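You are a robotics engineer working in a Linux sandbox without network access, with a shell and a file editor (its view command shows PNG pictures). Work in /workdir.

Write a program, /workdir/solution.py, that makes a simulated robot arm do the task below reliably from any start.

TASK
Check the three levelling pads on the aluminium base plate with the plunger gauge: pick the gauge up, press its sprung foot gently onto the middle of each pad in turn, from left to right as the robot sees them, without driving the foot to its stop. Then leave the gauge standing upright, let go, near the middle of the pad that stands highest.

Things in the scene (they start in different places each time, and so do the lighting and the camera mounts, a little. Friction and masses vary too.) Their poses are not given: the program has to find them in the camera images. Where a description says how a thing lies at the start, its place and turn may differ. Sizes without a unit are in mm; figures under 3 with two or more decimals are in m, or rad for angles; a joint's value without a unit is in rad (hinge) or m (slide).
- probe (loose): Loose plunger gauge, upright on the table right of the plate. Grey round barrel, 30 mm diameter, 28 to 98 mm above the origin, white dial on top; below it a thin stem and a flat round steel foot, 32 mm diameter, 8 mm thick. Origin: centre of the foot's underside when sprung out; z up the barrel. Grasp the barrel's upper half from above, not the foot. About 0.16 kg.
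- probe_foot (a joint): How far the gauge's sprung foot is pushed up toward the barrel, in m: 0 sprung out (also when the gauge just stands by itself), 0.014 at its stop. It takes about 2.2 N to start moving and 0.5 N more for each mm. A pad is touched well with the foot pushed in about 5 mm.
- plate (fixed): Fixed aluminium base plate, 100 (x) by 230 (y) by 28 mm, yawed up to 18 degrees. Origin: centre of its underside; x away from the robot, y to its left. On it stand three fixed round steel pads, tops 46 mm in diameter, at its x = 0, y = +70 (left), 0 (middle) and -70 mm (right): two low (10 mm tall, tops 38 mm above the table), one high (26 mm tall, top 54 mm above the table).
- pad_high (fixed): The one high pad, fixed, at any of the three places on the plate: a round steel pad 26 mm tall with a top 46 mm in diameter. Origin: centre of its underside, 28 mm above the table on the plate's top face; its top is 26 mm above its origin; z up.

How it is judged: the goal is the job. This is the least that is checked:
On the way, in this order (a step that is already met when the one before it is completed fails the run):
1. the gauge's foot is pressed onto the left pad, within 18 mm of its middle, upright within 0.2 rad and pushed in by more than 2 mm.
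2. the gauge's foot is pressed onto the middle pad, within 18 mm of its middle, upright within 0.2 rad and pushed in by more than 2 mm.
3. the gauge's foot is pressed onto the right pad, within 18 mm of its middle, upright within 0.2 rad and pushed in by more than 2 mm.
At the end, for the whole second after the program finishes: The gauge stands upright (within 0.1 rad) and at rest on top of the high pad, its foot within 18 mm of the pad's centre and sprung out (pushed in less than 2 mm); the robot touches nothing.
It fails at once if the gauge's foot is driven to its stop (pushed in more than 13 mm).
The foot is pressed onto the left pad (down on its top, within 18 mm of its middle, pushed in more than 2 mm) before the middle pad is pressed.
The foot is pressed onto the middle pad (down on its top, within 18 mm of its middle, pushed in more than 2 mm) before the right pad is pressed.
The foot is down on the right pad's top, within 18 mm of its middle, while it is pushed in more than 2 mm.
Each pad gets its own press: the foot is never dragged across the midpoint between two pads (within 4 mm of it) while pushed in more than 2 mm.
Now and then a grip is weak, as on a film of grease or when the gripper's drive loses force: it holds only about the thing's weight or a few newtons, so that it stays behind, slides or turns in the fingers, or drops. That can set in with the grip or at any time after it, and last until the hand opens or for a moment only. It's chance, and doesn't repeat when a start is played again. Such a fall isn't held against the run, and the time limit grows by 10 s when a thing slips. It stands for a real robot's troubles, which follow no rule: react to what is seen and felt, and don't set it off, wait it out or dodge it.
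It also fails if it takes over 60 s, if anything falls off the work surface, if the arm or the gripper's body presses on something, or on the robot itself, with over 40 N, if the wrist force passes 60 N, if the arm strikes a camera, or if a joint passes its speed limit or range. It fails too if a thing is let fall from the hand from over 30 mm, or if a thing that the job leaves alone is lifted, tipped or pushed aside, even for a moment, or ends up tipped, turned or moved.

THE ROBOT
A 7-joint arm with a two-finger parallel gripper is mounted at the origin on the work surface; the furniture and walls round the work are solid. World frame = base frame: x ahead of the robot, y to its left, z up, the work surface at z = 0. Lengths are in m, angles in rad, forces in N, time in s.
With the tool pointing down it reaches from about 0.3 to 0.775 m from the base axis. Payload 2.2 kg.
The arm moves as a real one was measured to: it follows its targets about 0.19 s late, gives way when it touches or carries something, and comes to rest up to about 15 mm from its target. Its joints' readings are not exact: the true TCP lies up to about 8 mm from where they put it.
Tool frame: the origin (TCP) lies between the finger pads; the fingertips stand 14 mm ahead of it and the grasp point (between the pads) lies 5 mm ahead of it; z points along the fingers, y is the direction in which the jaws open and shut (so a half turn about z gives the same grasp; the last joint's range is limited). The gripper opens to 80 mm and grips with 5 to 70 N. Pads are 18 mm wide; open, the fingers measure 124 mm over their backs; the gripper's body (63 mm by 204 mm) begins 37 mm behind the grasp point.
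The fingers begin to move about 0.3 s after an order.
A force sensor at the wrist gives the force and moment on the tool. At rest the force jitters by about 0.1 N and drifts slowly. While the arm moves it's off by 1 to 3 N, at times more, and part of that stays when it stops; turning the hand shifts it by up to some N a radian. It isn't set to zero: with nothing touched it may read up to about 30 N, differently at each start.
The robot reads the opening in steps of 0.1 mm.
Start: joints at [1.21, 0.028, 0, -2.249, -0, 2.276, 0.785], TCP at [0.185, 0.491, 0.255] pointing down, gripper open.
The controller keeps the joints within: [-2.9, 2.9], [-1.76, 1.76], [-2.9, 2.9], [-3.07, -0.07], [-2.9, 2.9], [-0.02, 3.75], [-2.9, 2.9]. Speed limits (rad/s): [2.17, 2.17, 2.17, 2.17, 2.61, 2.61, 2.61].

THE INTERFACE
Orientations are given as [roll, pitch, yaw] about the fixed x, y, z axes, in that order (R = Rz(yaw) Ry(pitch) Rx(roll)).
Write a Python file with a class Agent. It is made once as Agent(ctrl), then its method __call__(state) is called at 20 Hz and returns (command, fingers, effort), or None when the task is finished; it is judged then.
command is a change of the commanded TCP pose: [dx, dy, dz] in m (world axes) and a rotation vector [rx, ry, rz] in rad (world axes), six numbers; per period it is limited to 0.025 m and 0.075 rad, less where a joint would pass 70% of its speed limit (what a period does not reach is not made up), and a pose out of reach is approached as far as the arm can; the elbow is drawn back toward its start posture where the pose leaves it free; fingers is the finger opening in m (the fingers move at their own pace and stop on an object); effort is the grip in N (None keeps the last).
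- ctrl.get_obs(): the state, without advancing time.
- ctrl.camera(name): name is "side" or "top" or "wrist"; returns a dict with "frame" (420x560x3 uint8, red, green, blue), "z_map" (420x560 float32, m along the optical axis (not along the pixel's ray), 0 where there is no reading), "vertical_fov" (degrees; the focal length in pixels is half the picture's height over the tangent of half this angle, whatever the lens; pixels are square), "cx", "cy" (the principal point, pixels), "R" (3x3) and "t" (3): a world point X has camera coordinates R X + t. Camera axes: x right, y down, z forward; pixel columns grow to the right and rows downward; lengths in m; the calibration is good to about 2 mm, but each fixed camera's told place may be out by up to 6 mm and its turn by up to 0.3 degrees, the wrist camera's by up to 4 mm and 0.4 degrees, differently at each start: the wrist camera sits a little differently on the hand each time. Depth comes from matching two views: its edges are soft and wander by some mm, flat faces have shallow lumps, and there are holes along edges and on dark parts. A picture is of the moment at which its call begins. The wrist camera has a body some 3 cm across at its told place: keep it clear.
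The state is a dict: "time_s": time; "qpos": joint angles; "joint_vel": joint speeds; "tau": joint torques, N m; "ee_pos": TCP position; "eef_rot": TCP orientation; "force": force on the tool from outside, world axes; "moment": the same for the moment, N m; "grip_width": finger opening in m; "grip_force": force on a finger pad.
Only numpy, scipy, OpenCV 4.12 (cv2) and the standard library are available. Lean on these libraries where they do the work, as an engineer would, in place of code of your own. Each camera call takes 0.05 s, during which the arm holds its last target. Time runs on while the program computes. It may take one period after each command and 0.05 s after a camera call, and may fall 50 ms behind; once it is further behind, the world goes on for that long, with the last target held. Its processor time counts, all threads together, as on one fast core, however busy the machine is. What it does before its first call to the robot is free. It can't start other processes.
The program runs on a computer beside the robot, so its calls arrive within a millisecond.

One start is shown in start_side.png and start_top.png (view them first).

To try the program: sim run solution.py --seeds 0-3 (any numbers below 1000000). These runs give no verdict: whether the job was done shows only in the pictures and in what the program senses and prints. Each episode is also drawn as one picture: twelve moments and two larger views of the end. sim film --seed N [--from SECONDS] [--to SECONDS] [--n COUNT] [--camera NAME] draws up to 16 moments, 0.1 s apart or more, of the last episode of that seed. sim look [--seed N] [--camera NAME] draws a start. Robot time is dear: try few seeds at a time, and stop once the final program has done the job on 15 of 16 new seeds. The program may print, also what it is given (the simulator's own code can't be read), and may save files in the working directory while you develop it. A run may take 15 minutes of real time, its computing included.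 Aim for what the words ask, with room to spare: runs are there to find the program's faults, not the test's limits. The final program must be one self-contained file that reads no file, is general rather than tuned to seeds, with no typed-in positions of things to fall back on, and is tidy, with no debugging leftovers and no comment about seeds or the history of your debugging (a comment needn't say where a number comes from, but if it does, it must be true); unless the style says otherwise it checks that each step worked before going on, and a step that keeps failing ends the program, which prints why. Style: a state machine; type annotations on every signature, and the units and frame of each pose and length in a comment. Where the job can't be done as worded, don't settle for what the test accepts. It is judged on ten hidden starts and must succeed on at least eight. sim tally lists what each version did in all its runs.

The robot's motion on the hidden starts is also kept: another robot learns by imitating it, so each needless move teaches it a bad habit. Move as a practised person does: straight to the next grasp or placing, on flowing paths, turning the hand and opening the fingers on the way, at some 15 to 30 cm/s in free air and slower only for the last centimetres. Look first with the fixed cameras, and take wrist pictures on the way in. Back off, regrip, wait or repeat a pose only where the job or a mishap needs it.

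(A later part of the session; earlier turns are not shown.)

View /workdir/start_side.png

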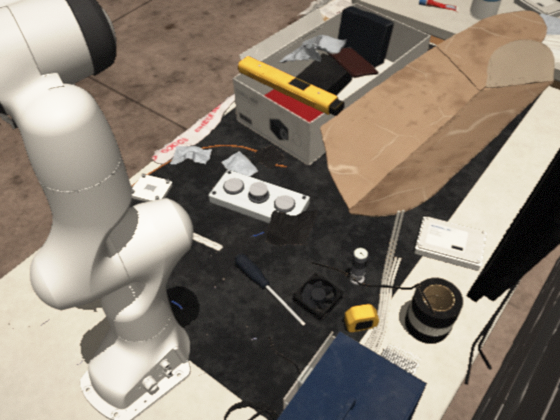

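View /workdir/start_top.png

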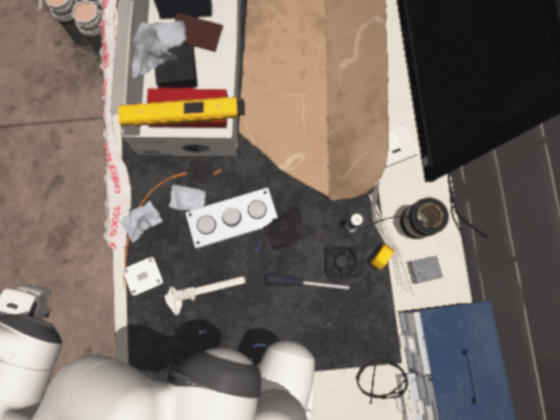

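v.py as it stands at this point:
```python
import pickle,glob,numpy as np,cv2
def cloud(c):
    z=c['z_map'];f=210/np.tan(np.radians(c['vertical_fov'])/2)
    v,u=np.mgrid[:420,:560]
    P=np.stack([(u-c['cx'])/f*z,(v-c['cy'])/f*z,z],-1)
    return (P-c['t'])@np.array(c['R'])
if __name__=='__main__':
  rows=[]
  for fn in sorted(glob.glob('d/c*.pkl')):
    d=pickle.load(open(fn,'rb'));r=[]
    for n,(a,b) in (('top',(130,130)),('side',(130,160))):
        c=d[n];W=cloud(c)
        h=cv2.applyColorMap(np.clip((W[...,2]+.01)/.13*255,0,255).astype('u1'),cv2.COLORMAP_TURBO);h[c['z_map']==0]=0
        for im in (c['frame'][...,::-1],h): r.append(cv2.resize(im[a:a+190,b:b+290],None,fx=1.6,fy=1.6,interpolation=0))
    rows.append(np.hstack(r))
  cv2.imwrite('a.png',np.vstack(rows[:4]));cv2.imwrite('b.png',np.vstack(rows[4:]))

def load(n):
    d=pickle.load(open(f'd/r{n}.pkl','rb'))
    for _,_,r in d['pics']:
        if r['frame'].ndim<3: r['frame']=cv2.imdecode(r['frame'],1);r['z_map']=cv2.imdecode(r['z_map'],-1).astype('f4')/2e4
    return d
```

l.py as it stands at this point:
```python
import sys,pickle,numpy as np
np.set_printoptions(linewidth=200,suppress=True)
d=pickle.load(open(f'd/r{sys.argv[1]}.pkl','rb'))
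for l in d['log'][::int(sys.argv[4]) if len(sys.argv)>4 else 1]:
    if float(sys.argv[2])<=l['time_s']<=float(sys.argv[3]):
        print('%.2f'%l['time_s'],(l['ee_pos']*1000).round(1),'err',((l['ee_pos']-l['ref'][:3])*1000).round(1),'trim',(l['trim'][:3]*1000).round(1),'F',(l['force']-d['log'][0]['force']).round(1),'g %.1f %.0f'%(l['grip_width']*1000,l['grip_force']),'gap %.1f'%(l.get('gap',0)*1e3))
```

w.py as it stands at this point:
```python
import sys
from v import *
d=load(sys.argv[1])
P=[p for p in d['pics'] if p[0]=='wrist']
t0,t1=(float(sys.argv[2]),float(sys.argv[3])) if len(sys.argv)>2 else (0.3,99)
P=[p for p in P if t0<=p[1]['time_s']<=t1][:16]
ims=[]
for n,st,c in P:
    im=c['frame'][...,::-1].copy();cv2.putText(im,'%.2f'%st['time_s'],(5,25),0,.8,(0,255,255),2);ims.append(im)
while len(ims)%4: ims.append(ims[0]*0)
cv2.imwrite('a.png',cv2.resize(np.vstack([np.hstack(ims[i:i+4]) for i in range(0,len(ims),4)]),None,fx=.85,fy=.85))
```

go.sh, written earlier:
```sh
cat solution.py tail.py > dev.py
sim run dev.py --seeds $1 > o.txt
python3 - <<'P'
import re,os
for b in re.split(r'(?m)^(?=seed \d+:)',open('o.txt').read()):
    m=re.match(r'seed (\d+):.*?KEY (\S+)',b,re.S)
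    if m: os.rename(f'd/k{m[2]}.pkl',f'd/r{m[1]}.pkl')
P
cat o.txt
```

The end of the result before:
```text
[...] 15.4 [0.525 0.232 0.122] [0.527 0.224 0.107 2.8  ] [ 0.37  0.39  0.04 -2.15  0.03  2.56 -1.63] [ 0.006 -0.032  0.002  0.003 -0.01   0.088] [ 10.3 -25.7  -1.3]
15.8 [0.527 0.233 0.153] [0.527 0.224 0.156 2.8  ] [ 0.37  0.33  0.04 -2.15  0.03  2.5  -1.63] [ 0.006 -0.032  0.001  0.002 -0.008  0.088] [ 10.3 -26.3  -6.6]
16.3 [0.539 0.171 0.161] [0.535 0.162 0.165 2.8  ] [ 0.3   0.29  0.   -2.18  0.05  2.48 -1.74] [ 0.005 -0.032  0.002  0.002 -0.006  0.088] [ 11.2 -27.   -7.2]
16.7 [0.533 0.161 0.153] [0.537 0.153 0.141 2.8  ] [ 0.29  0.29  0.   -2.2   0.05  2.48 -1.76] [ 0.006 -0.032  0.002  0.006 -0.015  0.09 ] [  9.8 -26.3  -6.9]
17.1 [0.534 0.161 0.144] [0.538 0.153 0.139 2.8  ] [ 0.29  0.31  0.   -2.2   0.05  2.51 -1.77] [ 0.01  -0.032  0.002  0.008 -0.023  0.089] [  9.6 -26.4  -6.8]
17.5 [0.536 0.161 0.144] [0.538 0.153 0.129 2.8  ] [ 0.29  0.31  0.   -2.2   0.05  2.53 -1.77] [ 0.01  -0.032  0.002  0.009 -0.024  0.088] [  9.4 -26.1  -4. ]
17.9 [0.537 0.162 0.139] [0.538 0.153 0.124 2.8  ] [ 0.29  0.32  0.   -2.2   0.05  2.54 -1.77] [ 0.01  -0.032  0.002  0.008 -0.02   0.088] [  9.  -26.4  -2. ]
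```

```bash
cd /workdir; python3 - <<'E'
from v import *
np.set_printoptions(linewidth=200,suppress=True)
for fn in sorted(glob.glob('d/r*.pkl')):
    L=pickle.load(open(fn,'rb'))['log'];V=np.array([abs(l['joint_vel']) for l in L])/[2.17,2.17,2.17,2.17,2.61,2.61,2.61];i,j=np.unravel_index(V.argmax(),V.shape)
    print(fn,(np.median([l['trim'] for l in L[120:]],0)*1000).round(),'peak %.2f j%d t%.1f'%(V.max(),j+1,L[i]['time_s']))
for l in load(103)['log'][30:140:4]: print('%.1f'%l['time_s'],l['ee_pos'].round(3),((l['ee_pos']-l['ref'][:3])*1e3).round(),l['qpos'].round(2),l['joint_vel'].round(1),l['trim'].round(3))
E
python3 l.py 103 10.4 12.6; python3 w.py 103 10 14
```

View /workdir/a.png

```text
d/r0.pkl [ 0.  2.  3. -4. -8. -2.] peak 0.64 j7 t3.0
d/r10.pkl [ 4. -6. -0.  3. -8.  5.] peak 0.66 j5 t3.7
d/r101.pkl [  9. -32.   2.   1. -18.  86.] peak 0.49 j7 t3.5
d/r103.pkl [ 14. -20. -19.  -4.   1.  -1.] peak 0.71 j1 t4.2
d/r105.pkl [ 2. -1. -3.  4. -7.  4.] peak 0.67 j5 t3.7
d/r13.pkl [ 2. -4. -4.  1. -2.  4.] peak 0.65 j5 t3.7
d/r14.pkl [  4. -13.   1. -10.  -6.  27.] peak 0.68 j7 t3.4
d/r16.pkl [  3. -14.   2.  -9.  -7.  22.] peak 0.66 j7 t3.3
d/r18.pkl [ 1. -3. -1.  3. -4.  9.] peak 0.64 j5 t3.8
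d/r19.pkl [-1. -2.  2.  6. -3. 10.] peak 0.51 j7 t3.0
d/r2.pkl [ 4. -4. -5.  1. -6.  2.] peak 0.67 j5 t3.7
d/r20.pkl [ 0. -5. -2. -5. 11.  5.] peak 0.64 j5 t3.7
d/r21.pkl [ 2. -3. -3. -3. -5.  4.] peak 0.65 j5 t3.7
d/r3.pkl [ 1. -5.  2.  2. -7. 20.] peak 0.59 j7 t2.9
d/r4.pkl [-1.  0.  3.  6. -4. -2.] peak 0.47 j7 t3.4
d/r7.pkl [-0. -3.  4.  4. -7. 14.] peak 0.60 j5 t3.6
1.8 [0.315 0.271 0.217] [12. -9. -5.] [ 0.95 -0.21 -0.25 -2.62 -0.08  2.39 -0.05] [-0.3 -0.3 -0.3 -0.4 -0.2  0.1 -0.8] [-0.001  0.001  0.001  0.002 -0.002  0.   ]
2.0 [0.327 0.219 0.21 ] [ 11. -11.  -5.] [ 0.88 -0.26 -0.3  -2.69 -0.13  2.41 -0.21] [-0.4 -0.3 -0.3 -0.3 -0.3  0.1 -0.8] [-0.001  0.001  0.001  0.002 -0.002  0.   ]
2.2 [0.335 0.166 0.204] [ 10. -13.  -5.] [ 0.8  -0.31 -0.36 -2.76 -0.18  2.43 -0.38] [-0.4 -0.3 -0.3 -0.3 -0.3  0.1 -0.9] [-0.002  0.001  0.001  0.003 -0.002  0.   ]
2.4 [0.338 0.11  0.197] [  9. -15.  -5.] [ 0.71 -0.36 -0.43 -2.81 -0.25  2.44 -0.56] [-0.5 -0.2 -0.4 -0.3 -0.4  0.  -0.9] [-0.002  0.001  0.001  0.003 -0.003  0.   ]
2.6 [0.337 0.052 0.191] [  7. -17.  -4.] [ 0.61 -0.41 -0.51 -2.86 -0.34  2.44 -0.74] [-0.5 -0.2 -0.5 -0.2 -0.5  0.  -0.9] [-0.002  0.001  0.001  0.004 -0.003  0.   ]
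2.8 [ 0.332 -0.007  0.184] [  4. -20.  -3.] [ 0.51 -0.44 -0.61 -2.89 -0.43  2.44 -0.93] [-0.5 -0.2 -0.5 -0.1 -0.5  0.  -1. ] [-0.002  0.001  0.001  0.004 -0.004  0.001]
3.0 [ 0.321 -0.067  0.178] [  1. -21.  -3.] [ 0.42 -0.47 -0.73 -2.9  -0.52  2.44 -1.13] [-0.4 -0.1 -0.6 -0.  -0.4  0.  -1.1] [-0.002  0.002  0.001  0.004 -0.004  0.001]
3.2 [ 0.305 -0.126  0.171] [ -4. -18.  -3.] [ 0.34 -0.47 -0.85 -2.89 -0.6   2.46 -1.35] [-0.4 -0.  -0.7  0.1 -0.3  0.1 -1.1] [-0.002  0.002  0.001  0.005 -0.005  0.001]
3.4 [ 0.282 -0.198  0.165] [ -7. -12.  -0.] [ 0.27 -0.47 -1.03 -2.85 -0.65  2.47 -1.65] [-0.2  0.1 -0.7  0.3 -0.   0.1 -1.1] [-0.002  0.002  0.001  0.005 -0.005  0.001]
3.6 [ 0.266 -0.246  0.161] [-4.  2.  2.] [ 0.26 -0.43 -1.14 -2.8  -0.65  2.5  -1.86] [-0.   0.3 -0.6  0.3  0.1  0.2 -1. ] [-0.002  0.002  0.001  0.004 -0.005  0.001]
3.8 [ 0.255 -0.278  0.155] [-4.  4.  1.] [ 0.27 -0.37 -1.22 -2.76 -0.58  2.55 -2.03] [ 0.2  0.4 -0.3  0.1  0.6  0.4 -0.7] [-0.001  0.002  0.001  0.001 -0.003  0.002]
4.0 [ 0.262 -0.284  0.138] [-2. 10. -4.] [ 0.42 -0.25 -1.35 -2.75 -0.39  2.64 -2.18] [ 1.3  0.6 -1.1  0.1  1.   0.3 -0.7] [-0.001  0.002  0.001 -0.003  0.     0.003]
4.2 [ 0.267 -0.29   0.123] [-10.  19.   2.] [ 0.71 -0.15 -1.61 -2.72 -0.29  2.68 -2.25] [ 1.5  0.3 -1.4  0.2 -0.   0.1  0. ] [-0.     0.001  0.001 -0.007  0.002  0.004]
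4.5 [ 0.275 -0.306  0.121] [-16.  21.  25.] [ 1.01 -0.14 -1.91 -2.68 -0.37  2.69 -2.19] [ 0.9 -0.2 -1.   0.2 -0.8  0.   0.6] [ 0.002 -0.001 -0.    -0.008 -0.001  0.002]
4.7 [ 0.283 -0.313  0.115] [-16.  20.  28.] [ 1.11 -0.21 -2.02 -2.64 -0.5   2.69 -2.09] [ 0.  -0.2 -0.1  0.1 -0.3  0.   0.2] [ 0.005 -0.004 -0.002  0.001 -0.009 -0.003]
4.9 [ 0.285 -0.315  0.112] [-13.  18.  25.] [ 1.11 -0.25 -2.04 -2.63 -0.55  2.69 -2.06] [-0.  -0.2 -0.1  0.1 -0.2 -0.   0.2] [ 0.008 -0.008 -0.005  0.006 -0.011 -0.007]
5.1 [ 0.29  -0.318  0.11 ] [-9. 14. 23.] [ 1.11 -0.28 -2.05 -2.61 -0.59  2.69 -2.03] [ 0.  -0.2 -0.1  0.1 -0.2 -0.1  0.2] [ 0.012 -0.011 -0.007  0.01  -0.008 -0.009]
5.3 [ 0.294 -0.321  0.108] [-6. 11. 21.] [ 1.12 -0.32 -2.06 -2.59 -0.63  2.67 -2.  ] [ 0.1 -0.2 -0.1  0.1 -0.2 -0.1  0.1] [ 0.015 -0.015 -0.01   0.012 -0.003 -0.009]
5.5 [ 0.297 -0.325  0.106] [-2.  8. 19.] [ 1.13 -0.35 -2.07 -2.56 -0.67  2.65 -1.97] [ 0.  -0.2 -0.   0.1 -0.2 -0.1  0.1] [ 0.016 -0.018 -0.012  0.012  0.001 -0.009]
5.7 [ 0.299 -0.328  0.103] [ 0.  5. 17.] [ 1.14 -0.38 -2.08 -2.54 -0.7   2.63 -1.95] [ 0.  -0.1 -0.   0.1 -0.2 -0.1  0.1] [ 0.017 -0.021 -0.014  0.01   0.004 -0.009]
5.9 [ 0.3   -0.331  0.101] [ 1.  2. 14.] [ 1.14 -0.41 -2.08 -2.53 -0.74  2.61 -1.93] [-0.  -0.1 -0.   0.1 -0.2 -0.1  0.1] [ 0.016 -0.022 -0.017  0.008  0.006 -0.009]
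6.1 [ 0.3   -0.332  0.098] [ 1.  1. 12.] [ 1.14 -0.43 -2.09 -2.52 -0.77  2.61 -1.91] [ 0.  -0.1 -0.   0.  -0.1 -0.   0.1] [ 0.016 -0.022 -0.019  0.006  0.007 -0.009]
6.3 [ 0.3   -0.332  0.096] [1. 0. 9.] [ 1.14 -0.44 -2.09 -2.52 -0.8   2.6  -1.89] [ 0.  -0.1 -0.   0.  -0.1 -0.   0.1] [ 0.015 -0.023 -0.022  0.004  0.008 -0.009]
6.5 [ 0.3   -0.332  0.094] [1. 0. 7.] [ 1.14 -0.46 -2.09 -2.51 -0.82  2.6  -1.87] [ 0.  -0.1 -0.   0.  -0.1 -0.   0.1] [ 0.015 -0.023 -0.024  0.003  0.008 -0.009]
6.7 [ 0.3   -0.332  0.091] [1. 0. 4.] [ 1.14 -0.47 -2.1  -2.51 -0.85  2.59 -1.86] [-0.  -0.1 -0.   0.  -0.1 -0.   0.1] [ 0.014 -0.023 -0.025  0.002  0.008 -0.01 ]
6.9 [ 0.3   -0.332  0.089] [1. 1. 3.] [ 1.14 -0.48 -2.1  -2.5  -0.87  2.59 -1.84] [-0.  -0.1 -0.   0.  -0.1 -0.   0.1] [ 0.014 -0.023 -0.026  0.002  0.007 -0.01 ]
7.2 [ 0.301 -0.332  0.088] [1. 0. 1.] [ 1.14 -0.49 -2.1  -2.5  -0.88  2.58 -1.83] [-0. -0.  0.  0.  0. -0. -0.] [ 0.014 -0.023 -0.026  0.002  0.007 -0.01 ]
7.4 [ 0.301 -0.333  0.095] [ 2. -0.  3.] [ 1.1  -0.49 -2.05 -2.5  -0.87  2.56 -1.83] [-0.4  0.   0.5  0.   0.2 -0.2 -0. ] [ 0.014 -0.023 -0.026  0.002  0.007 -0.01 ]
10.42 [507.7 133.9 170.1] err [-6.6 -4.6 -9. ] trim [ 14.1 -23.1 -24.9] F [-1.3  2.1 -2.6] g 29.3 40 gap 25.8
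10.47 [507.8 133.6 164.4] err [-6.3 -5.  -7.4] trim [ 14.5 -22.8 -24.6] F [-1.7  2.5 -3. ] g 29.3 40 gap 20.1
10.52 [507.9 133.2 159.1] err [-6.3 -5.4 -4.4] trim [ 15.  -22.4 -24.6] F [-1.3  2.8 -2.8] g 29.3 40 gap 14.1
10.62 [507.9 132.7 151.2] err [-6.2 -5.9 -3.6] trim [ 15.6 -21.8 -24.6] F [-1.6  2.5 -2.9] g 29.3 40 gap 6.3
10.67 [508.2 132.7 149.2] err [-6.  -6.  -3.9] trim [ 16.3 -21.2 -24.6] F [-1.8  2.6 -2.4] g 29.3 40 gap 4.2
10.72 [508.6 132.8 148.1] err [-5.6 -5.8 -4.5] trim [ 16.9 -20.5 -24.6] F [-1.1  2.4 -2.4] g 29.3 40 gap 3.1
10.77 [509.1 133.3 147.7] err [-5.1 -5.3 -4.9] trim [ 17.4 -19.9 -24.6] F [-1.2  2.7 -2.2] g 29.3 40 gap 2.8
10.82 [509.5 134.1 147.8] err [-4.5 -4.6 -3.2] trim [ 17.9 -19.4 -24.6] F [-1.6  2.4 -2.3] g 29.3 40 gap 2.9
10.87 [510.  135.  148.2] err [-3.7 -3.9 -1.3] trim [ 18.2 -18.9 -24.6] F [-1.2  2.5 -1.5] g 29.6 17 gap 3.2
10.92 [510.7 136.1 148.7] err [-2.6 -3.2  0.7] trim [ 18.5 -18.6 -24.6] F [-1.9  2.4  0.2] g 29.6 13 gap 3.7
10.97 [511.4 137.3 149.1] err [-1.4 -2.4  2.7] trim [ 18.7 -18.4 -24.6] F [-0.9  2.4 -1.3] g 29.3 40 gap 4.1
11.02 [511.9 138.2 149.1] err [-0.7 -1.7  4.3] trim [ 18.8 -18.2 -24.6] F [-1.1  2.5 -1.3] g 29.3 40 gap 4.1
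11.07 [512.2 138.8 148.9] err [-0.3 -1.1  5.8] trim [ 18.9 -18.1 -24.6] F [-1.4  2.2  1. ] g 29.3 40 gap 3.9
11.12 [512.7 139.3 148.7] err [ 0.1 -0.6  7.4] trim [ 18.9 -18.  -24.6] F [-1.4  2.2  1.3] g 29.3 40 gap 3.7
11.17 [513.1 139.6 148.3] err [ 0.6 -0.3  8.7] trim [ 18.8 -18.  -24.6] F [-1.6  2.4  1.6] g 29.3 40 gap 3.3
11.22 [513.5 139.8 147.7] err [ 0.9 -0.1  9.6] trim [ 18.7 -18.  -24.6] F [-1.7  2.5  2.1] g 29.3 40 gap 2.7
11.27 [513.8 139.9 146.9] err [ 1.2  0.1 10.2] trim [ 18.7 -18.  -24.6] F [-1.6  2.   2.4] g 29.3 40 gap 1.9
11.32 [514.  140.1 145.9] err [ 1.4  0.2 10.3] trim [ 18.7 -18.  -24.6] F [-1.4  2.5  2.8] g 29.3 40 gap 0.9
11.37 [514.2 140.1 144.8] err [ 1.6  0.3 10.2] trim [ 18.7 -18.  -24.6] F [-2.1  2.8  3.4] g 29.3 40 gap -0.2
11.42 [514.3 140.2 143.7] err [1.7 0.4 9.9] trim [ 18.7 -18.  -24.6] F [-1.9  2.6  3.7] g 29.3 40 gap -1.3
11.47 [514.4 140.3 142.7] err [1.8 0.4 9.5] trim [ 18.7 -18.  -24.6] F [-1.9  2.   4.1] g 29.3 40 gap -2.3
11.52 [514.5 140.4 141.9] err [1.9 0.5 9.2] trim [ 18.7 -18.  -24.6] F [-1.9  2.   4.5] g 29.3 40 gap -3.1
11.57 [514.5 140.4 141.3] err [1.9 0.5 9. ] trim [ 18.7 -18.  -24.6] F [-2.3  2.1  4.8] g 29.3 40 gap -3.7
11.62 [514.5 140.5 140.9] err [2.  0.6 9.1] trim [ 18.7 -18.  -24.6] F [-2.2  2.2  4.9] g 29.3 40 gap -4.1
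11.67 [514.6 140.5 140.6] err [2.  0.6 8.8] trim [ 18.7 -18.  -24.6] F [-2.   1.9  4.7] g 29.3 40 gap -4.4
11.72 [514.6 140.5 140.4] err [2.  0.6 8.6] trim [ 18.7 -18.  -24.6] F [-2.   1.8  5.1] g 29.3 40 gap -4.6
11.77 [514.6 140.5 140.2] err [2.1 0.6 8.5] trim [ 18.7 -18.  -24.6] F [-2.   1.5  5.5] g 29.3 40 gap -8.7
11.87 [514.6 140.5 140.1] err [2.1 0.6 8.3] trim [ 18.7 -18.  -24.6] F [-1.9  1.6  5.5] g 29.3 40 gap -8.8
11.92 [514.6 140.5 140. ] err [2.1 0.6 8.3] trim [ 18.7 -18.  -24.6] F [-2.   1.6  5.5] g 29.3 40 gap -8.9
11.97 [514.8 140.4 140.1] err [2.2 0.5 8.3] trim [ 18.7 -18.  -24.6] F [-2.4  1.7  5.4] g 29.3 40 gap -8.8
12.02 [515.2 140.5 140.4] err [2.6 0.6 8.6] trim [ 18.7 -18.  -24.6] F [-2.6  1.9  4.9] g 29.3 40 gap -8.5
12.07 [516.2 140.7 141.3] err [3.6 0.9 9. ] trim [ 18.7 -18.  -24.6] F [-2.1  1.2  4. ] g 29.3 40 gap -7.6
12.12 [517.5 141.2 142.8] err [5.  1.3 8.2] trim [ 18.7 -18.  -24.6] F [-2.2  2.4  3.7] g 29.3 40 gap -6.1
12.17 [519.  141.7 144.9] err [6.4 1.8 5.7] trim [ 18.7 -18.  -24.6] F [-1.4  2.8  2.5] g 29.3 40 gap -4.0
12.22 [520.  142.2 147.1] err [7.4 2.3 2. ] trim [ 18.7 -18.  -24.6] F [-1.1  3.   2.5] g 29.3 40 gap -1.8
12.27 [520.5 142.5 148.9] err [ 7.9  2.6 -1.8] trim [ 18.7 -18.  -24.6] F [-1.3  2.5  1.9] g 29.3 40 gap -0.0
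12.32 [520.6 142.7 149.8] err [ 8.   2.8 -4.7] trim [ 18.7 -18.  -24.6] F [-1.2  2.7 -1.2] g 29.3 40 gap 0.9
12.37 [520.3 142.8 149.7] err [ 7.7  2.9 -6.3] trim [ 18.7 -18.  -24.6] F [-1.2  2.8 -1.8] g 29.3 40 gap 0.8
12.42 [519.8 142.8 149.4] err [ 7.3  2.9 -6.7] trim [ 18.7 -18.  -24.6] F [-0.9  3.  -1.7] g 29.3 40 gap 0.5
12.47 [519.6 142.8 149.2] err [ 7.   2.9 -6.8] trim [ 18.7 -18.  -24.6] F [-0.8  3.  -0.1] g 29.3 40 gap 0.3
12.52 [519.5 142.8 149.2] err [ 7.   2.9 -6.8] trim [ 18.7 -18.  -24.6] F [-1.   3.1 -0.1] g 31.5 0 gap 0.3
12.57 [519.4 142.8 149.2] err [ 6.8  2.9 -6.9] trim [ 18.7 -18.  -24.6] F [-1.   2.8 -0.2] g 35.4 0 gap 0.3
```

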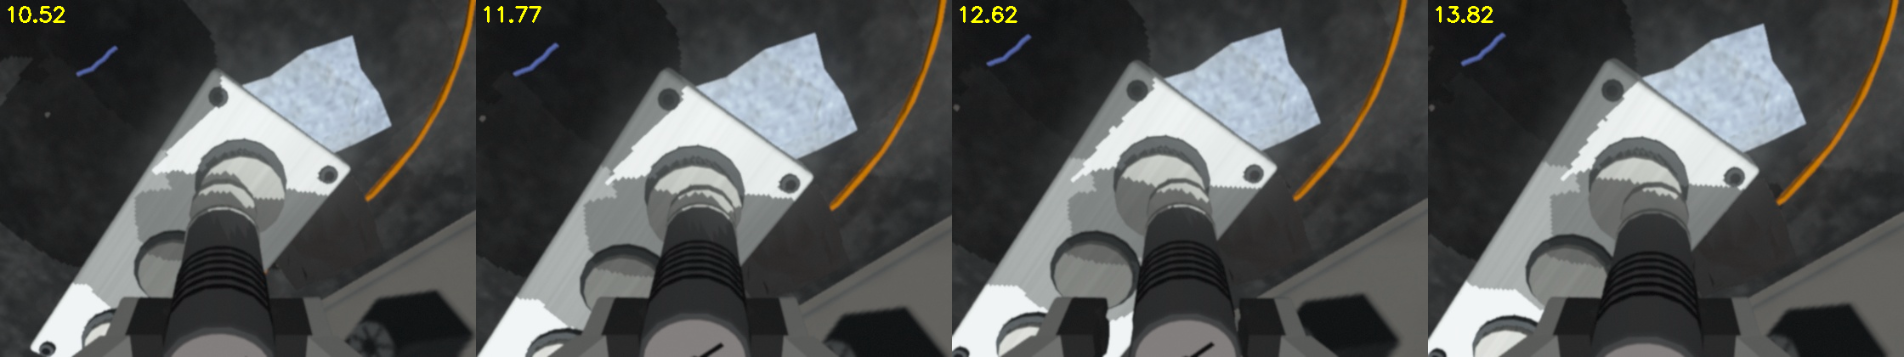

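```bash
cd /workdir && cat solution.py
```

```bash
cd /workdir && cat tail.py go.sh god.sh l.py; sim tally | tail -30
```

```text
"""Check three levelling pads with a plunger gauge, then stand the gauge on the high one.

The program is a state machine (see Step and Agent). The fixed cameras give a first idea of
where things are; wrist pictures taken on the way refine it and watch the gauge in the hand.

Units are m, rad, N and s. Positions and directions are in the world (robot base) frame
unless a comment names the tool, plate or gauge frame. A hand pose is the 6-vector
[x, y, z, yaw, lean_x, lean_y]: the TCP's position, the heading of the tool's x axis (the
camera's side) with the fingers pointing down, and a rotation vector about the world's x and
y axes that leans the hand from there.
"""
from __future__ import annotations

from collections import Counter
from copy import copy
from dataclasses import dataclass
from enum import Enum, auto
from typing import Any, Callable, Generator, Optional

import cv2
import numpy as np
from scipy.optimize import least_squares
from scipy.spatial import cKDTree
from scipy.spatial.transform import Rotation
from scipy.special import expit

Array = np.ndarray
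UP = np.array([0.0, 0.0, 1.0])

# Plate frame (m): origin at the centre of the underside, y along the row of pads.
PLATE_HALF = (0.050, 0.115)
PLATE_TOP, LOW_TOP, HIGH_TOP = 0.028, 0.038, 0.054
PAD_Y = (0.070, 0.0, -0.070)
PAD_NAMES = ("left", "middle", "right")
PAD_RADIUS = 0.023

# Gauge frame (m): origin under the sprung-out foot, z up the barrel.
BARREL_RADIUS = 0.015
GAUGE_TOP = 0.100
GRIP_HEIGHT = 0.080
GROOVES_HEIGHT, GROOVE_PITCH, GROOVE_COUNT = 0.072, 0.004, 6  # the barrel's dark rings
PRELOAD, SPRING_RATE = 2.2, 500.0  # N, N/m

# Tool frame (m).
GRASP_POINT = np.array([0.0, 0.0, 0.005])
FINGER_FRONT = 0.009  # x of the finger pads' faces on the camera's side
OPEN = 0.080
GRIP_FORCE = 40.0  # N

PERIOD, LAG = 0.05, 0.24  # s: control period, and how late the arm follows
CRUISE, TURN_RATE = 0.27, 1.0  # m/s, rad/s
MIN_REACH = 0.34  # m from the base axis that long moves keep to
PRESS_DEPTH = 0.005  # m the foot is pushed in
HOVER = 0.010  # m between foot and pad where the slow approach begins
SLIP = 0.002  # m the gauge must move in the fingers to count as slipping
SLANT = 1.0  # rad between the fingers and a fallen gauge that is to be stood up
MAX_TRIES = 4  # times a step may fail before the program gives up

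# Map of the work surface: GRID[i, j] is the x, y (m) of a cell.
CELL = 0.005
GRID = np.moveaxis(np.mgrid[0.10:0.85:CELL, -0.60:0.55:CELL], 0, -1)


# ------------------------------------------------------------------ seeing

def unit(vectors: Array) -> Array:
    """Vectors scaled to length one."""
    return vectors / (np.linalg.norm(vectors, axis=-1, keepdims=True) + 1e-12)


def cells(points: Array) -> tuple[Array, Array]:
    """GRID indices of points (m)."""
    index = np.rint((points[..., :2] - GRID[0, 0]) / CELL).astype(int)
    index = np.clip(index, 0, np.array(GRID.shape[:2]) - 1)
    return index[..., 0], index[..., 1]


def at_height(points: Array, z: float) -> Array:
    """The points' x and y at height z (m)."""
    return np.concatenate([points[..., :2], np.full(points.shape[:-1] + (1,), z)], -1)


class View:
    """One picture with its depth and its camera's pose."""

    def __init__(self, shot: dict[str, Any]) -> None:
        self.depth = shot["z_map"]  # m along the optical axis
        self.grey = cv2.cvtColor(shot["frame"], cv2.COLOR_RGB2GRAY)
        self.rot = np.asarray(shot["R"])  # world axes to camera axes
        self.eye = -self.rot.T @ np.asarray(shot["t"])  # m, the camera's place
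        self.focal = self.depth.shape[0] / 2 / np.tan(np.radians(shot["vertical_fov"]) / 2)
        self.cx, self.cy = shot["cx"], shot["cy"]

    def lift(self, u: Array, v: Array) -> Array:
        """The points (m) seen at pixel columns u and rows v."""
        z = self.depth[v, u]
        local = np.stack([(u - self.cx) / self.focal * z, (v - self.cy) / self.focal * z, z], -1)
        return local @ self.rot + self.eye

    def pixels(self, step: int) -> tuple[Array, Array]:
        """Columns and rows of every step-th pixel that has a depth."""
        v, u = np.nonzero(self.depth[::step, ::step] > 0)
        return u * step, v * step

    def cloud(self, step: int) -> Array:
        """The points (m) seen at every step-th pixel."""
        return self.lift(*self.pixels(step))

    def surfaces(self) -> Array:
        """All points seen (m) but for those that soft depth edges leave hanging in the air."""
        u, v = self.pixels(1)
        spread = cv2.morphologyEx(cv2.medianBlur(self.depth, 3), cv2.MORPH_GRADIENT, np.ones((3, 3)))
        return self.lift(u, v)[spread[v, u] < 0.025]

    def table_height(self) -> float:
        """The z (m) at which this picture puts the table."""
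        points = self.cloud(5)
        z = points[(np.hypot(points[:, 0], points[:, 1]) < 0.65) & (points[:, 0] > 0.2), 2]
        table = 0.0
        for band in (0.018, 0.006):
            near = z[abs(z - table) < band]
            table = float(np.median(near)) if len(near) > 50 else table
        return table

    def sight(self, places: Array) -> tuple[Array, Array, Array]:
        """Look toward places (m): the points seen, how far (m) behind the places they lie
        (nan without a reading), and their brightness."""
        local = (places - self.eye) @ self.rot.T
        z = np.maximum(local[..., 2], 1e-3)
        u = np.rint(local[..., 0] / z * self.focal + self.cx).astype(int)
        v = np.rint(local[..., 1] / z * self.focal + self.cy).astype(int)
        inside = (u >= 0) & (u < self.depth.shape[1]) & (v >= 0) & (v < self.depth.shape[0])
        u, v = u * inside, v * inside
        behind = np.where(inside & (self.depth[v, u] > 0), self.depth[v, u] - z, np.nan)
        return self.lift(u, v), behind, self.grey[v, u]


@dataclass
class Plate:
    """The base plate with its pads."""

    pose: Array  # x (m), y (m), yaw (rad), z (m) of its origin
    high: int  # index of the high pad, from the left

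    def pad(self, index: int) -> Array:
        """Centre (m) of a pad's top."""
        x, y, yaw, z = self.pose
        top = HIGH_TOP if index == self.high else LOW_TOP
        return np.array([x - np.sin(yaw) * PAD_Y[index], y + np.cos(yaw) * PAD_Y[index], z + top])

    def local(self, points: Array) -> tuple[Array, Array]:
        """x and y (m, plate frame) of points."""
        x, y, yaw, _ = self.pose
        dx, dy = points[..., 0] - x, points[..., 1] - y
        return np.cos(yaw) * dx + np.sin(yaw) * dy, np.cos(yaw) * dy - np.sin(yaw) * dx

    def outside(self, points: Array) -> Array:
        """How far (m) points lie outside the plate's outline; negative within it."""
        x, y = self.local(points)
        return np.maximum(abs(x) - PLATE_HALF[0], abs(y) - PLATE_HALF[1])

    def relief(self, points: Array, blur: float = 1e-4) -> Array:
        """Height (m) of plate and pads above the table at points, edges softened by blur (m)."""
        x, y = self.local(points)
        z = PLATE_TOP * expit(-self.outside(points) / blur)
        for index, pad_y in enumerate(PAD_Y):
            rise = (HIGH_TOP if index == self.high else LOW_TOP) - PLATE_TOP
            z = z + rise * expit((PAD_RADIUS - np.hypot(x, y - pad_y)) / blur)
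        return z


def fit_plate(points: Array, guess: Plate, blurs: tuple[float, ...], turn: bool) -> tuple[Plate, float]:
    """Shift, and if asked turn, the plate to fit points (m), with edges softened by each blur (m)
    in turn. Also returns the share of the points that it explains."""
    points = points[(guess.outside(points) < 0.015) & (points[:, 2] < guess.pose[3] + HIGH_TOP + 0.012)]
    if len(points) < 1000:
        return guess, 0.0
    points = points[::1 + len(points) // 2000]

    freedoms = np.diag([1.0, 1.0, 10.0, 1.0])[[True, True, turn, True]]

    def misfit(change: Array, blur: float) -> Array:
        plate = Plate(guess.pose + change @ freedoms, guess.high)
        return points[:, 2] - plate.pose[3] - plate.relief(points, blur)

    change = np.zeros(len(freedoms))
    for blur in blurs:
        change = least_squares(misfit, change, args=(blur,), loss="soft_l1", f_scale=0.002, max_nfev=8).x
    return Plate(guess.pose + change @ freedoms, guess.high), float(np.mean(abs(misfit(change, blurs[-1])) < 0.005))


def find_plate(top: View) -> Optional[Plate]:
    """Find the plate as a bright raised rectangle, then the high pad by the best fit."""
    u, v = top.pixels(1)
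    points, grey = top.lift(u, v), top.grey[v, u]
    table_grey = np.median(grey[abs(points[:, 2]) < 0.01])
    raised = (points[:, 2] > PLATE_TOP - 0.01) & (points[:, 2] < HIGH_TOP + 0.01)
    mask = np.zeros(GRID.shape[:2], np.float32)
    mask[cells(points[raised & (grey > 1.3 * table_grey)])] = 1
    window = np.moveaxis(np.mgrid[-28:29, -28:29], 0, -1) * CELL
    matches = []
    for yaw in np.radians(np.arange(-20, 21, 4)):
        edge = Plate(np.array([0, 0, yaw, 0]), 0).outside(window)
        kernel = np.select([edge < 0, edge < 0.016], [1, -1]) / np.sum(edge < 0)
        _, score, _, (j, i) = cv2.minMaxLoc(cv2.filter2D(mask, -1, kernel.astype(np.float32)))
        matches.append((score, *GRID[i, j], yaw, 0.0))
    score, *pose = max(matches)
    if score < 0.5:
        return None
    fits = [fit_plate(points, Plate(np.array(pose), high), (0.002,), turn=True) for high in range(3)]
    return max(fits, key=lambda fit: fit[1])[0]


@dataclass
class Gauge:
    """The gauge's pose, in the world frame unless said otherwise."""

    origin: Array  # m
    axis: Array  # unit vector from foot to dial

    @property
    def upright(self) -> bool:
        """Whether it stands rather than lies."""
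        return bool(self.axis[2] > 0.97)

    def point(self, height: float) -> Array:
        """The point (m) on the axis at a height (m, gauge frame)."""
        return self.origin + height * self.axis

    def local(self, points: Array) -> tuple[Array, Array]:
        """Distance from the axis and height (m, gauge frame) of points."""
        offset = points - self.origin
        height = offset @ self.axis
        return np.linalg.norm(offset - height[:, None] * self.axis, axis=1), height

    def facing(self, eye: Array) -> Array:
        """Unit vector square to the axis, from the barrel toward an eye (m)."""
        toward = eye - self.point(GROOVES_HEIGHT)
        return unit(toward - (toward @ self.axis) * self.axis)


def standing_score(view: View, bases: Array) -> Array:
    """How much a slim post with a white top seems to stand at each base (m): 1.5 for a gauge
    in full view, 0 where the view is blocked, negative where the space is seen empty."""
    axis = bases[:, None] + np.linspace(0.036, 0.096, 6)[:, None] * UP
    across = unit(np.cross(UP, bases - view.eye))[:, None]

    def probe(offset: float, radius: float, height: float) -> tuple[Array, Array]:
        """Beside the axis by offset (m): is something within radius and height (m), or nothing?"""
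        seen, behind, _ = view.sight(axis + offset * across)
        seen = seen - bases[:, None]
        near = (np.hypot(seen[..., 0], seen[..., 1]) < radius) & (seen[..., 2] > 0.02) & (seen[..., 2] < height)
        return near & (behind < 0.01), behind > 0.015

    too_wide = probe(0.028, 0.05, 0.135)[0] | probe(-0.028, 0.05, 0.135)[0]
    weights = np.array([3, 3, 2, 2, 1, 1]) / 12  # the low part tells it from things that hang
    score = np.zeros(len(bases))
    for offset in (-0.006, 0.006):
        solid, empty = probe(offset, 0.022, 0.115)
        score += ((solid & ~too_wide).astype(float) - empty) @ weights / 2
    _, behind, grey = view.sight(bases + GAUGE_TOP * UP)
    return score + 0.5 * ((abs(behind) < 0.015) & (grey > 160))


def fit_barrel(points: Array, guess: Gauge, eye: Array) -> Optional[Gauge]:
    """Fit the barrel's axis to points (m) seen from eye (m), leaving its place along the axis."""
    radius, height = guess.local(points)
    points = points[(radius < 0.028) & (height > 0.034) & (height < 0.092)]
    if len(points) < 60:
        return None
    points = points[::1 + len(points) // 500]
    front = guess.facing(eye)
    plane = np.array([front, np.cross(guess.axis, front)])
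    pivot = float(np.median(guess.local(points)[1]))

    def posed(change: Array) -> Gauge:
        """The guess shifted (m) and tipped (rad) across its axis."""
        axis = unit(guess.axis + change[2:] @ plane)
        return Gauge(guess.point(pivot) + change[:2] @ plane - pivot * axis, axis)

    shift = np.median((points - guess.origin) @ plane.T, axis=0) - [0.8 * BARREL_RADIUS, 0]
    fit = least_squares(lambda c: np.append(posed(c).local(points)[0] - BARREL_RADIUS, 0.01 * c[2:]),
                        [*shift, 0, 0], loss="cauchy", f_scale=0.001, x_scale=[1, 1, 30, 30], max_nfev=12)
    return posed(fit.x) if np.mean(abs(fit.fun) < 0.002) > 0.6 else None


def match_grooves(view: View, barrel: Gauge) -> Optional[Gauge]:
    """Slide a fitted barrel along its axis until its dark rings match the picture."""
    step = 0.00025  # m
    heights = GROOVES_HEIGHT + np.arange(-200, 201) * step
    line = barrel.origin + heights[:, None] * barrel.axis + BARREL_RADIUS * barrel.facing(view.eye)
    _, behind, grey = view.sight(line)
    shade = np.log(grey + 8.0).astype(np.float32)
    ripple = np.clip(shade - cv2.blur(shade[None], (round(GROOVE_PITCH / step), 1))[0], -0.4, 0.4)
    ripple[abs(np.nan_to_num(behind)) > 0.005] = 0
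    turns = np.arange(-64, 65) * step / GROOVE_PITCH
    pattern = -np.cos(2 * np.pi * (turns + (GROOVE_COUNT - 1) / 2)) * (abs(turns) < GROOVE_COUNT / 2)
    match = np.correlate(ripple, pattern, "same") / np.sum(pattern ** 2)
    best = int(match.argmax())
    rings = heights[best] + (np.arange(GROOVE_COUNT) - (GROOVE_COUNT - 1) / 2) * GROOVE_PITCH
    darkness = -np.interp(rings, heights, ripple)
    if match[best] < 0.08 or darkness.min() < 0.3 * np.median(darkness):  # a ring missing leaves it in doubt
        return None
    return Gauge(barrel.point(heights[best] - GROOVES_HEIGHT), barrel.axis)


def measure_gauge(view: View, points: Array, guess: Gauge) -> Optional[Gauge]:
    """The gauge's pose from a close picture and its points (m), if it lies near the guess."""
    barrel = fit_barrel(points, guess, view.eye)
    return barrel and match_grooves(view, barrel)


def find_fallen(view: View) -> Optional[Gauge]:
    """Find the gauge in any attitude: the barrel's surface normals meet on its axis."""
    v, u = np.mgrid[0:view.depth.shape[0]:3, 0:view.depth.shape[1]:3]
    view = copy(view)
    view.depth = cv2.medianBlur(view.depth, 5)
    grid = view.lift(u, v)
    normals = unit(np.cross(grid[4:, 2:-2] - grid[:-4, 2:-2], grid[2:-2, 4:] - grid[2:-2, :-4]))
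    points = grid[2:-2, 2:-2]
    keep = (points[..., 2] > 0.012) & (points[..., 2] < 0.15) & (view.depth[v, u][2:-2, 2:-2] > 0.12)
    points = points[keep]
    centres = points - BARREL_RADIUS * normals[keep]
    if len(points) < 60:
        return None
< truncated lines 326-791 >
...ken from straight above, to be turned."""
        if self.gauge.upright:
            self.held = hold(0.0)
            return self.clear_yaw([self.gauge.origin], 2.4)
        low, high = yaw_range(self.gauge.point(GRIP_HEIGHT))
        heading = float(low + (np.arctan2(-self.gauge.axis[1], -self.gauge.axis[0]) - low) % (2 * np.pi))
        if heading > high:
            self.held = hold(-np.pi / 2)
            return heading - np.pi
        crowded = self.scene.obstruction(hand_outline(pose_around(self.gauge, hold(SLANT), heading))) > 2
        self.held = hold(np.pi / 2 if crowded or heading < high - 2.2 else SLANT)
        return heading

    def clear_place(self, gauge: Gauge, held: Gauge, yaw: float, turns: tuple[float, float]) -> tuple[float, Gauge]:
        """Shift a gauge pose given at the origin to nearby clear table, with room for the hand holding
        it so (tool frame) at a yaw (rad) that is within turns (rad) of the place's bearing.
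        Returns the cost of the best place and the pose there."""
        places = at_height(GRID[::4, ::4].reshape(-1, 2), self.table)
        turn = yaw - np.arctan2(places[:, 1], places[:, 0])
        places = places[(abs(np.linalg.norm(places, axis=1) - 0.43) < 0.07) & (turn > turns[0]) & (turn < turns[1])]
        axis = np.linspace(gauge.point(-0.02), gauge.point(GAUGE_TOP + 0.02), 12)
        body = [axis + [x, y, 0] for x in (-0.025, 0, 0.025) for y in (-0.025, 0, 0.025)]
        samples = np.vstack([hand_outline(pose_around(gauge, held, yaw)), *body])
        cost = self.scene.obstruction(samples + places[:, None])
        cost += 3 * np.linalg.norm(places - self.arm.position, axis=1)
        return float(cost.min()), Gauge(gauge.origin + places[cost.argmin()], gauge.axis)

    def righting_goal(self) -> tuple[Gauge, float]:
        """The fallen gauge's next pose and the hand's yaw (rad) for it: standing if it is held at
        a slant, else lying so that it can be taken at a slant."""
        options = []
        if abs(self.held.axis[0]) < 0.95:
            for yaw in (1.2, 1.5, 1.8):
                options.append((*self.clear_place(Gauge(-0.002 * UP, UP), self.held, yaw, (1.1, 1.7)), yaw))
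        else:
            for heading in (1.8, 2.3, 2.8):
                axis = -np.array([np.cos(heading), np.sin(heading), 0.0])
                lying = Gauge((BARREL_RADIUS + 0.001) * UP - GRIP_HEIGHT * axis, axis)
                yaw = heading if self.held.axis[0] < 0 else heading - np.pi
                options.append((*self.clear_place(lying, hold(SLANT), heading, (1.7, 3.0)), yaw))
        return min(options, key=lambda option: option[0])[1:]

    def grasp_pose(self, yaw: float) -> Array:
        """The hand pose at a yaw (rad) for closing on the gauge, fingertips off the table."""
        pose = pose_around(self.gauge, self.held, yaw)
        return pose if self.gauge.upright else shifted(pose, 0.003 * UP)

    def lead_in(self, yaw: float) -> Array:
        """The hand pose at a yaw (rad) from which to go down to the gauge. Coming in from the
        camera's side keeps a standing gauge in view."""
        side = 0.045 if self.gauge.upright else 0.0
        return shifted(self.grasp_pose(yaw), np.array([side * np.cos(yaw), side * np.sin(yaw), 0.07]))

    # ---- the steps

    def survey(self) -> Handler:
        top, side = View(self.ctrl.camera("top")), View(self.ctrl.camera("side"))
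        self.calibrate()
        for view in (top, side):
            view.eye = view.eye - view.table_height() * UP
        plate = find_plate(top)
        if plate is not None:
            self.plate, self.scene = plate, Scene(top, side)
            self.spots = self.scene.gauge_spots(plate)
            self.gauge = Gauge(self.spots[0], UP)
            self.scene.forget(self.gauge.origin)
        yield
        return self.retry("the plate is not in sight", Step.SURVEY) if plate is None else Step.REACH

    def reach(self) -> Handler:
        arm = self.arm
        yaw = self.plan_hold()
        end = arm.move(self.lead_in(yaw))
        yield from self.until(end - (1.0 if len(self.spots) > 1 else 0.45))
        while not self.look_ahead(0.15 if len(self.spots) > 1 else 0.04) and self.spots:
            if arm.time > end + 0.6:
                self.spots.pop(0)
                if not self.spots:
                    return self.retry("the gauge is not where it was expected", Step.SEARCH)
                self.gauge = Gauge(self.spots[0], UP)
                return self.retry("the gauge is not at the likeliest place", Step.REACH)
            yield from self.until(arm.time + 0.15)
        self.spots = []
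        self.scene.forget(self.gauge.origin)
        if np.linalg.norm((self.lead_in(yaw) - arm.goal)[:2]) > 0.025:
            arm.halt()
            yaw = self.plan_hold()
            end = arm.move(self.lead_in(yaw))
        yield from self.until(end - 0.4 if self.gauge.upright else end + LAG)

        end = arm.move(self.grasp_pose(yaw), speed=0.15)
        free_force = np.array(arm.state["force"])

        def blocked() -> bool:
            return bool(np.linalg.norm(arm.state["force"] - free_force) > 15)

        for before_end in (0.35, -0.05):
            yield from self.until(end - before_end, blocked)
            if self.look_ahead(0.01):
                arm.move(self.grasp_pose(yaw), duration=0.35)
        yield from self.until(end + 1.5, lambda: blocked() or np.linalg.norm(arm.position - arm.goal[:3]) < 0.006)
        if blocked():
            arm.halt()
            yield from self.until(arm.move(self.lead_in(yaw)))
            return self.retry("the hand ran into something", Step.SEARCH)
        if np.linalg.norm(arm.position - arm.goal[:3]) > 0.015:
            raise GiveUp("the arm cannot reach the gauge")
        return Step.GRASP

    def grasp(self) -> Handler:
        arm = self.arm
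        arm.fingers = 0.0
        yield from self.until(arm.time + 1.5, lambda: arm.state["grip_width"] < 2 * BARREL_RADIUS + 0.003)
        arm.trimming[:] = 0
        yield from self.until(arm.time + 0.3, lambda: arm.state["grip_force"] > GRIP_FORCE / 2)
        if self.empty_handed() or arm.state["grip_width"] > 2 * BARREL_RADIUS + 0.004:
            return self.retry("the fingers did not close on the barrel", Step.SEARCH)
        self.held, self.gripped = self.in_tool(self.gauge), None
        if not self.gauge.upright:
            return Step.RIGHT
        self.look_in_hand()
        return Step.CARRY

    def carry(self) -> Handler:
        arm = self.arm
        self.rested = self.carried()
        start, target = self.rested.origin, self.plate.pad(self.pad)
        yaw = arm.goal[3]
        if self.plate.outside(start) > 0:
            yaw = self.clear_yaw([self.plate.pad(i) for i in range(3)], yaw)
            tallest = max(self.scene.highest_between(start, target), HIGH_TOP)
        else:
            tallest = self.plate.pose[3] + self.plate.relief(np.linspace(start, target, 20)).max()
        clearance = max(tallest, start[2]) + 0.022 - target[2]  # m above the due pad

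        # Up; across as soon as the foot is well off its support; down as the crossing ends.
        height = self.pose_over_pad(clearance, yaw)[2]  # m, the TCP's z
        end = arm.move(shifted(arm.goal, (height - arm.goal[2]) * UP), speed=0.2)
        lift_off = max(arm.position[2] + PRESS_DEPTH + 0.001, height - 0.07)  # m, the TCP's z
        yield from self.until(end + 0.5, lambda: arm.position[2] > lift_off)
        arm.trimming[:] = 1
        self.look_in_hand()
        if self.empty_handed() or self.slipped():
            return self.retry("the gauge slid on lifting", Step.PUT_BACK)
        end = arm.move(self.pose_over_pad(clearance, yaw))
        while arm.time < end - 0.25:
            yield from self.until(min(arm.time + 0.6, end - 0.25), self.empty_handed)
            self.look_in_hand()
            if self.empty_handed():
                return self.retry("the gauge fell", Step.SEARCH)
            arm.move(self.pose_over_pad(clearance, yaw), duration=0.4)
        end = arm.move(self.pose_over_pad(HOVER, yaw), speed=0.15)
        yield from self.until(end, self.empty_handed)
        self.look_in_hand()
        if self.empty_handed():
            return self.retry("the gauge fell", Step.SEARCH)
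        arm.move(self.pose_over_pad(HOVER, yaw), duration=0.3)
        return Step.PRESS if self.pressed < 3 and not self.slipped() else Step.SET_DOWN

    def push_to(self, depth: float, speed: float) -> Generator[None, None, float]:
        """Lower the hand at up to speed (m/s) until the foot is pushed in by depth (m), as told
        by the hand's height or by the spring's force, whichever comes first; returns that force (N)."""
        arm = self.arm
        arm.trimming[2] = 0
        deadline = arm.time + 4.0
        free = [arm.state["force"][2]]  # N, readings before the foot touches
        while True:
            gap = self.foot_gap()
            if gap > 0.002:
                free.append(arm.state["force"][2])
            else:
                arm.trimming[:2] = 0
            force = arm.state["force"][2] - np.median(free[-6:])
            to_go = depth + gap
            if force > PRELOAD + 1.0:
                to_go = min(to_go, depth + 0.002 - (force - PRELOAD) / SPRING_RATE)
            if to_go < 0.0007 or arm.time > deadline or self.empty_handed():
                return float(force)
            if not 0.002 < gap < HOVER or self.off_centre() < 0.008:  # touch down only once centred
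                arm.rest[2] -= PERIOD * np.clip(4.0 * to_go, 0.010, speed)
            yield

    def press(self) -> Handler:
        force = yield from self.push_to(PRESS_DEPTH, 0.035)
        yield from self.until(self.arm.time + 0.1)
        seen = self.look_in_hand()
        if self.empty_handed():
            return self.retry("the gauge left the fingers", Step.SEARCH)
        if self.slipped() or not (seen or force > PRELOAD + 1.5):
            return self.retry("the gauge slid in the fingers", Step.SET_DOWN)
        pushed = -self.foot_gap()  # m
        if self.off_centre() > 0.012:
            return self.retry("the foot missed the pad's middle", Step.CARRY)
        if pushed < PRESS_DEPTH - 0.0015:
            return self.retry(f"the press on the {PAD_NAMES[self.pad]} pad was too light", Step.PRESS)
        self.say(f"{PAD_NAMES[self.pad]} pad checked: foot in {1000 * pushed:.1f} mm, {force:.1f} N, "
                 f"{1000 * self.off_centre():.1f} mm from the middle")
        last_pad = self.pad
        self.pressed += 1
        return Step.SET_DOWN if self.pad == last_pad else Step.CARRY

    def set_down(self) -> Handler:
        arm = self.arm
        pushed = -self.foot_gap()  # m
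        if pushed > 0.001:  # ease off; the arm itself gives way and has friction
            yield from self.until(arm.move(shifted(arm.goal, (2 * pushed + 0.007) * UP), duration=0.4))
        else:
            yield from self.push_to(0.0, 0.03)
        self.gauge = Gauge(at_height(self.carried().origin, self.plate.pad(self.pad)[2]), UP)
        if self.pressed < 3:
            return Step.REGRIP
        arm.fingers = OPEN
        yield from self.until(arm.time + 1.5, lambda: arm.state["grip_width"] > 0.05)
        return Step.WITHDRAW

    def withdraw(self) -> Handler:
        arm = self.arm
        arm.trimming[:] = 1
        end = arm.move(shifted(arm.goal, arm.rotation.apply([0, 0, -0.06])), speed=0.2)
        yield from self.until(end + LAG)
        if not self.look_ahead(0.02):
            return self.retry("the gauge is not standing where it was left", Step.SEARCH)
        miss = np.linalg.norm((self.gauge.origin - self.plate.pad(self.pad))[:2])  # m
        if miss > 0.012:
            return self.retry("the gauge stands off the pad's middle", Step.REACH)
        self.say(f"done: the gauge stands on the {PAD_NAMES[self.pad]} pad, {1000 * miss:.1f} mm from the middle")
        return Step.DONE

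    def put_back(self) -> Handler:
        arm = self.arm
        arm.halt()
        yield from self.until(arm.time + 2 * LAG, self.empty_handed)
        self.look_in_hand()
        if not self.empty_handed():
            down = pose_around(self.rested, self.held, arm.goal[3])
            yield from self.until(arm.move(down, speed=0.1) + LAG, self.empty_handed)
            arm.halt()
        self.gauge = self.rested
        return Step.REGRIP

    def regrip(self) -> Handler:
        arm = self.arm
        arm.fingers = 0.065
        yield from self.until(arm.time + 1.0, lambda: arm.state["grip_width"] > 0.04)
        arm.trimming[:] = 1
        there = self.look_ahead(0.02) or self.scene.covered[cells(self.gauge.origin)]
        if not there or np.linalg.norm((self.gauge.origin - arm.position)[:2]) > 0.03:
            return self.retry("the gauge is not standing under the fingers", Step.SEARCH)
        self.held = hold(0.0)
        end = arm.move(self.grasp_pose(arm.goal[3]), speed=0.12)
        yield from self.until(end)
        yield from self.until(end + 1.0, lambda: np.linalg.norm(arm.position - arm.goal[:3]) < 0.006)
        return Step.GRASP

    def search(self) -> Handler:
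        arm = self.arm
        arm.halt()
        arm.fingers = OPEN
        arm.trimming[:] = 1
        yield from self.until(arm.time + 1.0, lambda: arm.state["grip_width"] > 0.05)
        last = at_height(self.gauge.point(GRIP_HEIGHT), 0.0)
        yield from self.until(arm.move(shifted(arm.goal, (0.22 - arm.goal[2]) * UP)) - 0.3)
        # Places to look from: rad round the base and m outward from where it was last, m high.
        for turn, ahead, height in ((0, -0.03, 0.26), (0, -0.12, 0.19), (-0.35, -0.04, 0.26),
                                    (0, 0.08, 0.28), (0.35, -0.04, 0.26)):
            reach = np.clip(np.linalg.norm(last) + ahead, MIN_REACH, 0.65)
            place = at_height(reach * Rotation.from_rotvec(turn * UP).apply(unit(last)), height)
            yield from self.until(arm.move(np.array([*place, min(2.6, yaw_range(place)[1]), 0, 0])) + LAG)
            view = self.wrist_view()
            seen = find_dial(view, self.plate) or find_fallen(view)
            if seen is not None:
                self.gauge, self.table = seen, view.table_height()
                return Step.REACH
        raise GiveUp("the gauge is nowhere to be seen")

    def right(self) -> Handler:
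        arm = self.arm
        arm.trimming[:] = 1
        goal, yaw = self.righting_goal()
        clearance = (HIGH_TOP + 0.02) * UP  # m
        yield from self.until(arm.move(shifted(arm.goal, clearance), speed=0.2) - 0.1)
        yield from self.until(arm.move(shifted(pose_around(goal, self.held, yaw), clearance)), self.empty_handed)
        self.look_in_hand()
        if self.empty_handed():
            return self.retry("the gauge fell", Step.SEARCH)
        yield from self.until(arm.move(pose_around(goal, self.held, yaw), speed=0.1) + 2 * LAG)
        self.gauge = goal
        return self.retry("the gauge had to be righted", Step.SEARCH)
```

```text

import pickle as _pk
np.set_printoptions(suppress=True)
_A=Agent
class _C:
    def __init__(s,c): s.c=c;s.pics=[]
    def get_obs(s): return s.c.get_obs()
    def camera(s,n):
        st=s.c.get_obs();r=s.c.camera(n);s.pics.append((n,st,r));return r
class Agent(_A):
    def __init__(s,c):
        s._c=_C(c);s._log=[];super().__init__(s._c)
    def look_in_hand(s):
        r=super().look_in_hand()
        print('      hand %.2f'%s.arm.time,r,(s.held.origin*1e3).round(1),s.held.axis.round(2),'plate',(s.plate.pose*1e3).round(1),'gap %.1f'%(s.foot_gap()*1e3),'g %.1f %.0f'%(s.arm.state['grip_width']*1e3,s.arm.state['grip_force']),'yaw %.2f'%s.arm.goal[3]);return r
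    def look_ahead(s,rad):
        r=super().look_ahead(rad);print('      ahead %.2f'%s.arm.time,r,(s.gauge.origin*1e3).round(1),s.gauge.axis.round(2));return r
    def __call__(s,st):
        try: r=super().__call__(st)
        except Exception:
            import traceback;print(traceback.format_exc());r=None
        s._log.append(dict(st,ref=s.arm.planned(st['time_s']-LAG),trim=s.arm.trim.copy(),fingers=s.arm.fingers,gap=s.foot_gap(),foot=s.carried().origin))
        if r is None:
            k='%.4f'%abs(s._log[0]['force'][0]);print('KEY',k)
            _pk.dump(dict(log=s._log,pics=[(n,st,dict(r,frame=cv2.imencode('.jpg',r['frame'],[1,95])[1],z_map=cv2.imencode('.png',(r['z_map']*2e4).clip(0,65535).astype('u2'))[1])) for n,st,r in s._c.pics[:80]],mount=s.mount_error,plate=(s.plate.pose,s.plate.high)),open(f'd/k{k}.pkl','wb'))
        return r
cat solution.py tail.py > dev.py
sim run dev.py --seeds $1 > o.txt
python3 - <<'P'
import re,os
for b in re.split(r'(?m)^(?=seed \d+:)',open('o.txt').read()):
    m=re.match(r'seed (\d+):.*?KEY (\S+)',b,re.S)
    if m: os.rename(f'd/k{m[2]}.pkl',f'd/r{m[1]}.pkl')
P
cat o.txt
(cat solution.py tail.py; echo "DELAY=$2"; cat drop.py) > dev.py
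sim run dev.py --seeds $1 > o.txt
python3 - <<'P'
import re,os
for b in re.split(r'(?m)^(?=seed \d+:)',open('o.txt').read()):
    m=re.match(r'seed (\d+):.*?KEY (\S+)',b,re.S)
    if m: os.rename(f'd/k{m[2]}.pkl',f'd/r{m[1]}.pkl')
P
cat o.txt
import sys,pickle,numpy as np
np.set_printoptions(linewidth=200,suppress=True)
d=pickle.load(open(f'd/r{sys.argv[1]}.pkl','rb'))
for l in d['log'][::int(sys.argv[4]) if len(sys.argv)>4 else 1]:
    if float(sys.argv[2])<=l['time_s']<=float(sys.argv[3]):
        print('%.2f'%l['time_s'],(l['ee_pos']*1000).round(1),'err',((l['ee_pos']-l['ref'][:3])*1000).round(1),'trim',(l['trim'][:3]*1000).round(1),'F',(l['force']-d['log'][0]['force']).round(1),'g %.1f %.0f'%(l['grip_width']*1000,l['grip_force']),'gap %.1f'%(l.get('gap',0)*1e3))
versions 1-2: 24 runs
version 3, probe.py: 1 runs, on seeds 0; peak wrist force 2 N, highest fall 0 mm, largest shift of a thing to be left alone 0 mm
version 4, dev.py: 1 runs, on seeds 2; peak wrist force 12 N, highest fall 0 mm, largest shift of a thing to be left alone 0 mm
version 5, dev.py: 3 runs, on seeds 0,4,12; peak wrist force 4 N, highest fall 0 mm, largest shift of a thing to be left alone 0 mm
version 6, dev.py: 5 runs, on seeds 4,7,10,14,16; peak wrist force 4 N, highest fall 0 mm, largest shift of a thing to be left alone 0 mm
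version 7, dev.py: 3 runs, on seeds 2,13,20; peak wrist force 50 N, highest fall 83 mm, largest shift of a thing to be left alone 1 mm
version 8, dev.py: 3 runs, on seeds 2,13,20; peak wrist force 60 N, highest fall 82 mm, largest shift of a thing to be left alone 13 mm
version 9, dev.py: 3 runs, on seeds 13,18,20; peak wrist force 25 N, highest fall 72 mm, largest shift of a thing to be left alone 0 mm
version 10, dev.py: 2 runs, on seeds 13,21; peak wrist force 4 N, highest fall 82 mm, largest shift of a thing to be left alone 0 mm
version 11, dev.py: 1 runs, on seeds 3; peak wrist force 4 N, highest fall 4 mm, largest shift of a thing to be left alone 0 mm
version 12, dev.py: 1 runs, on seeds 19; peak wrist force 14 N, highest fall 14 mm, largest shift of a thing to be left alone 0 mm
version 13, solution.py as it stands: 8 runs, on seeds 100-107; peak wrist force 5 N, highest fall 0 mm, largest shift of a thing to be left alone 0 mm
version 14, dev.py: 3 runs, on seeds 101,103,105; peak wrist force 6 N, highest fall 0 mm, largest shift of a thing to be left alone 0 mm
```

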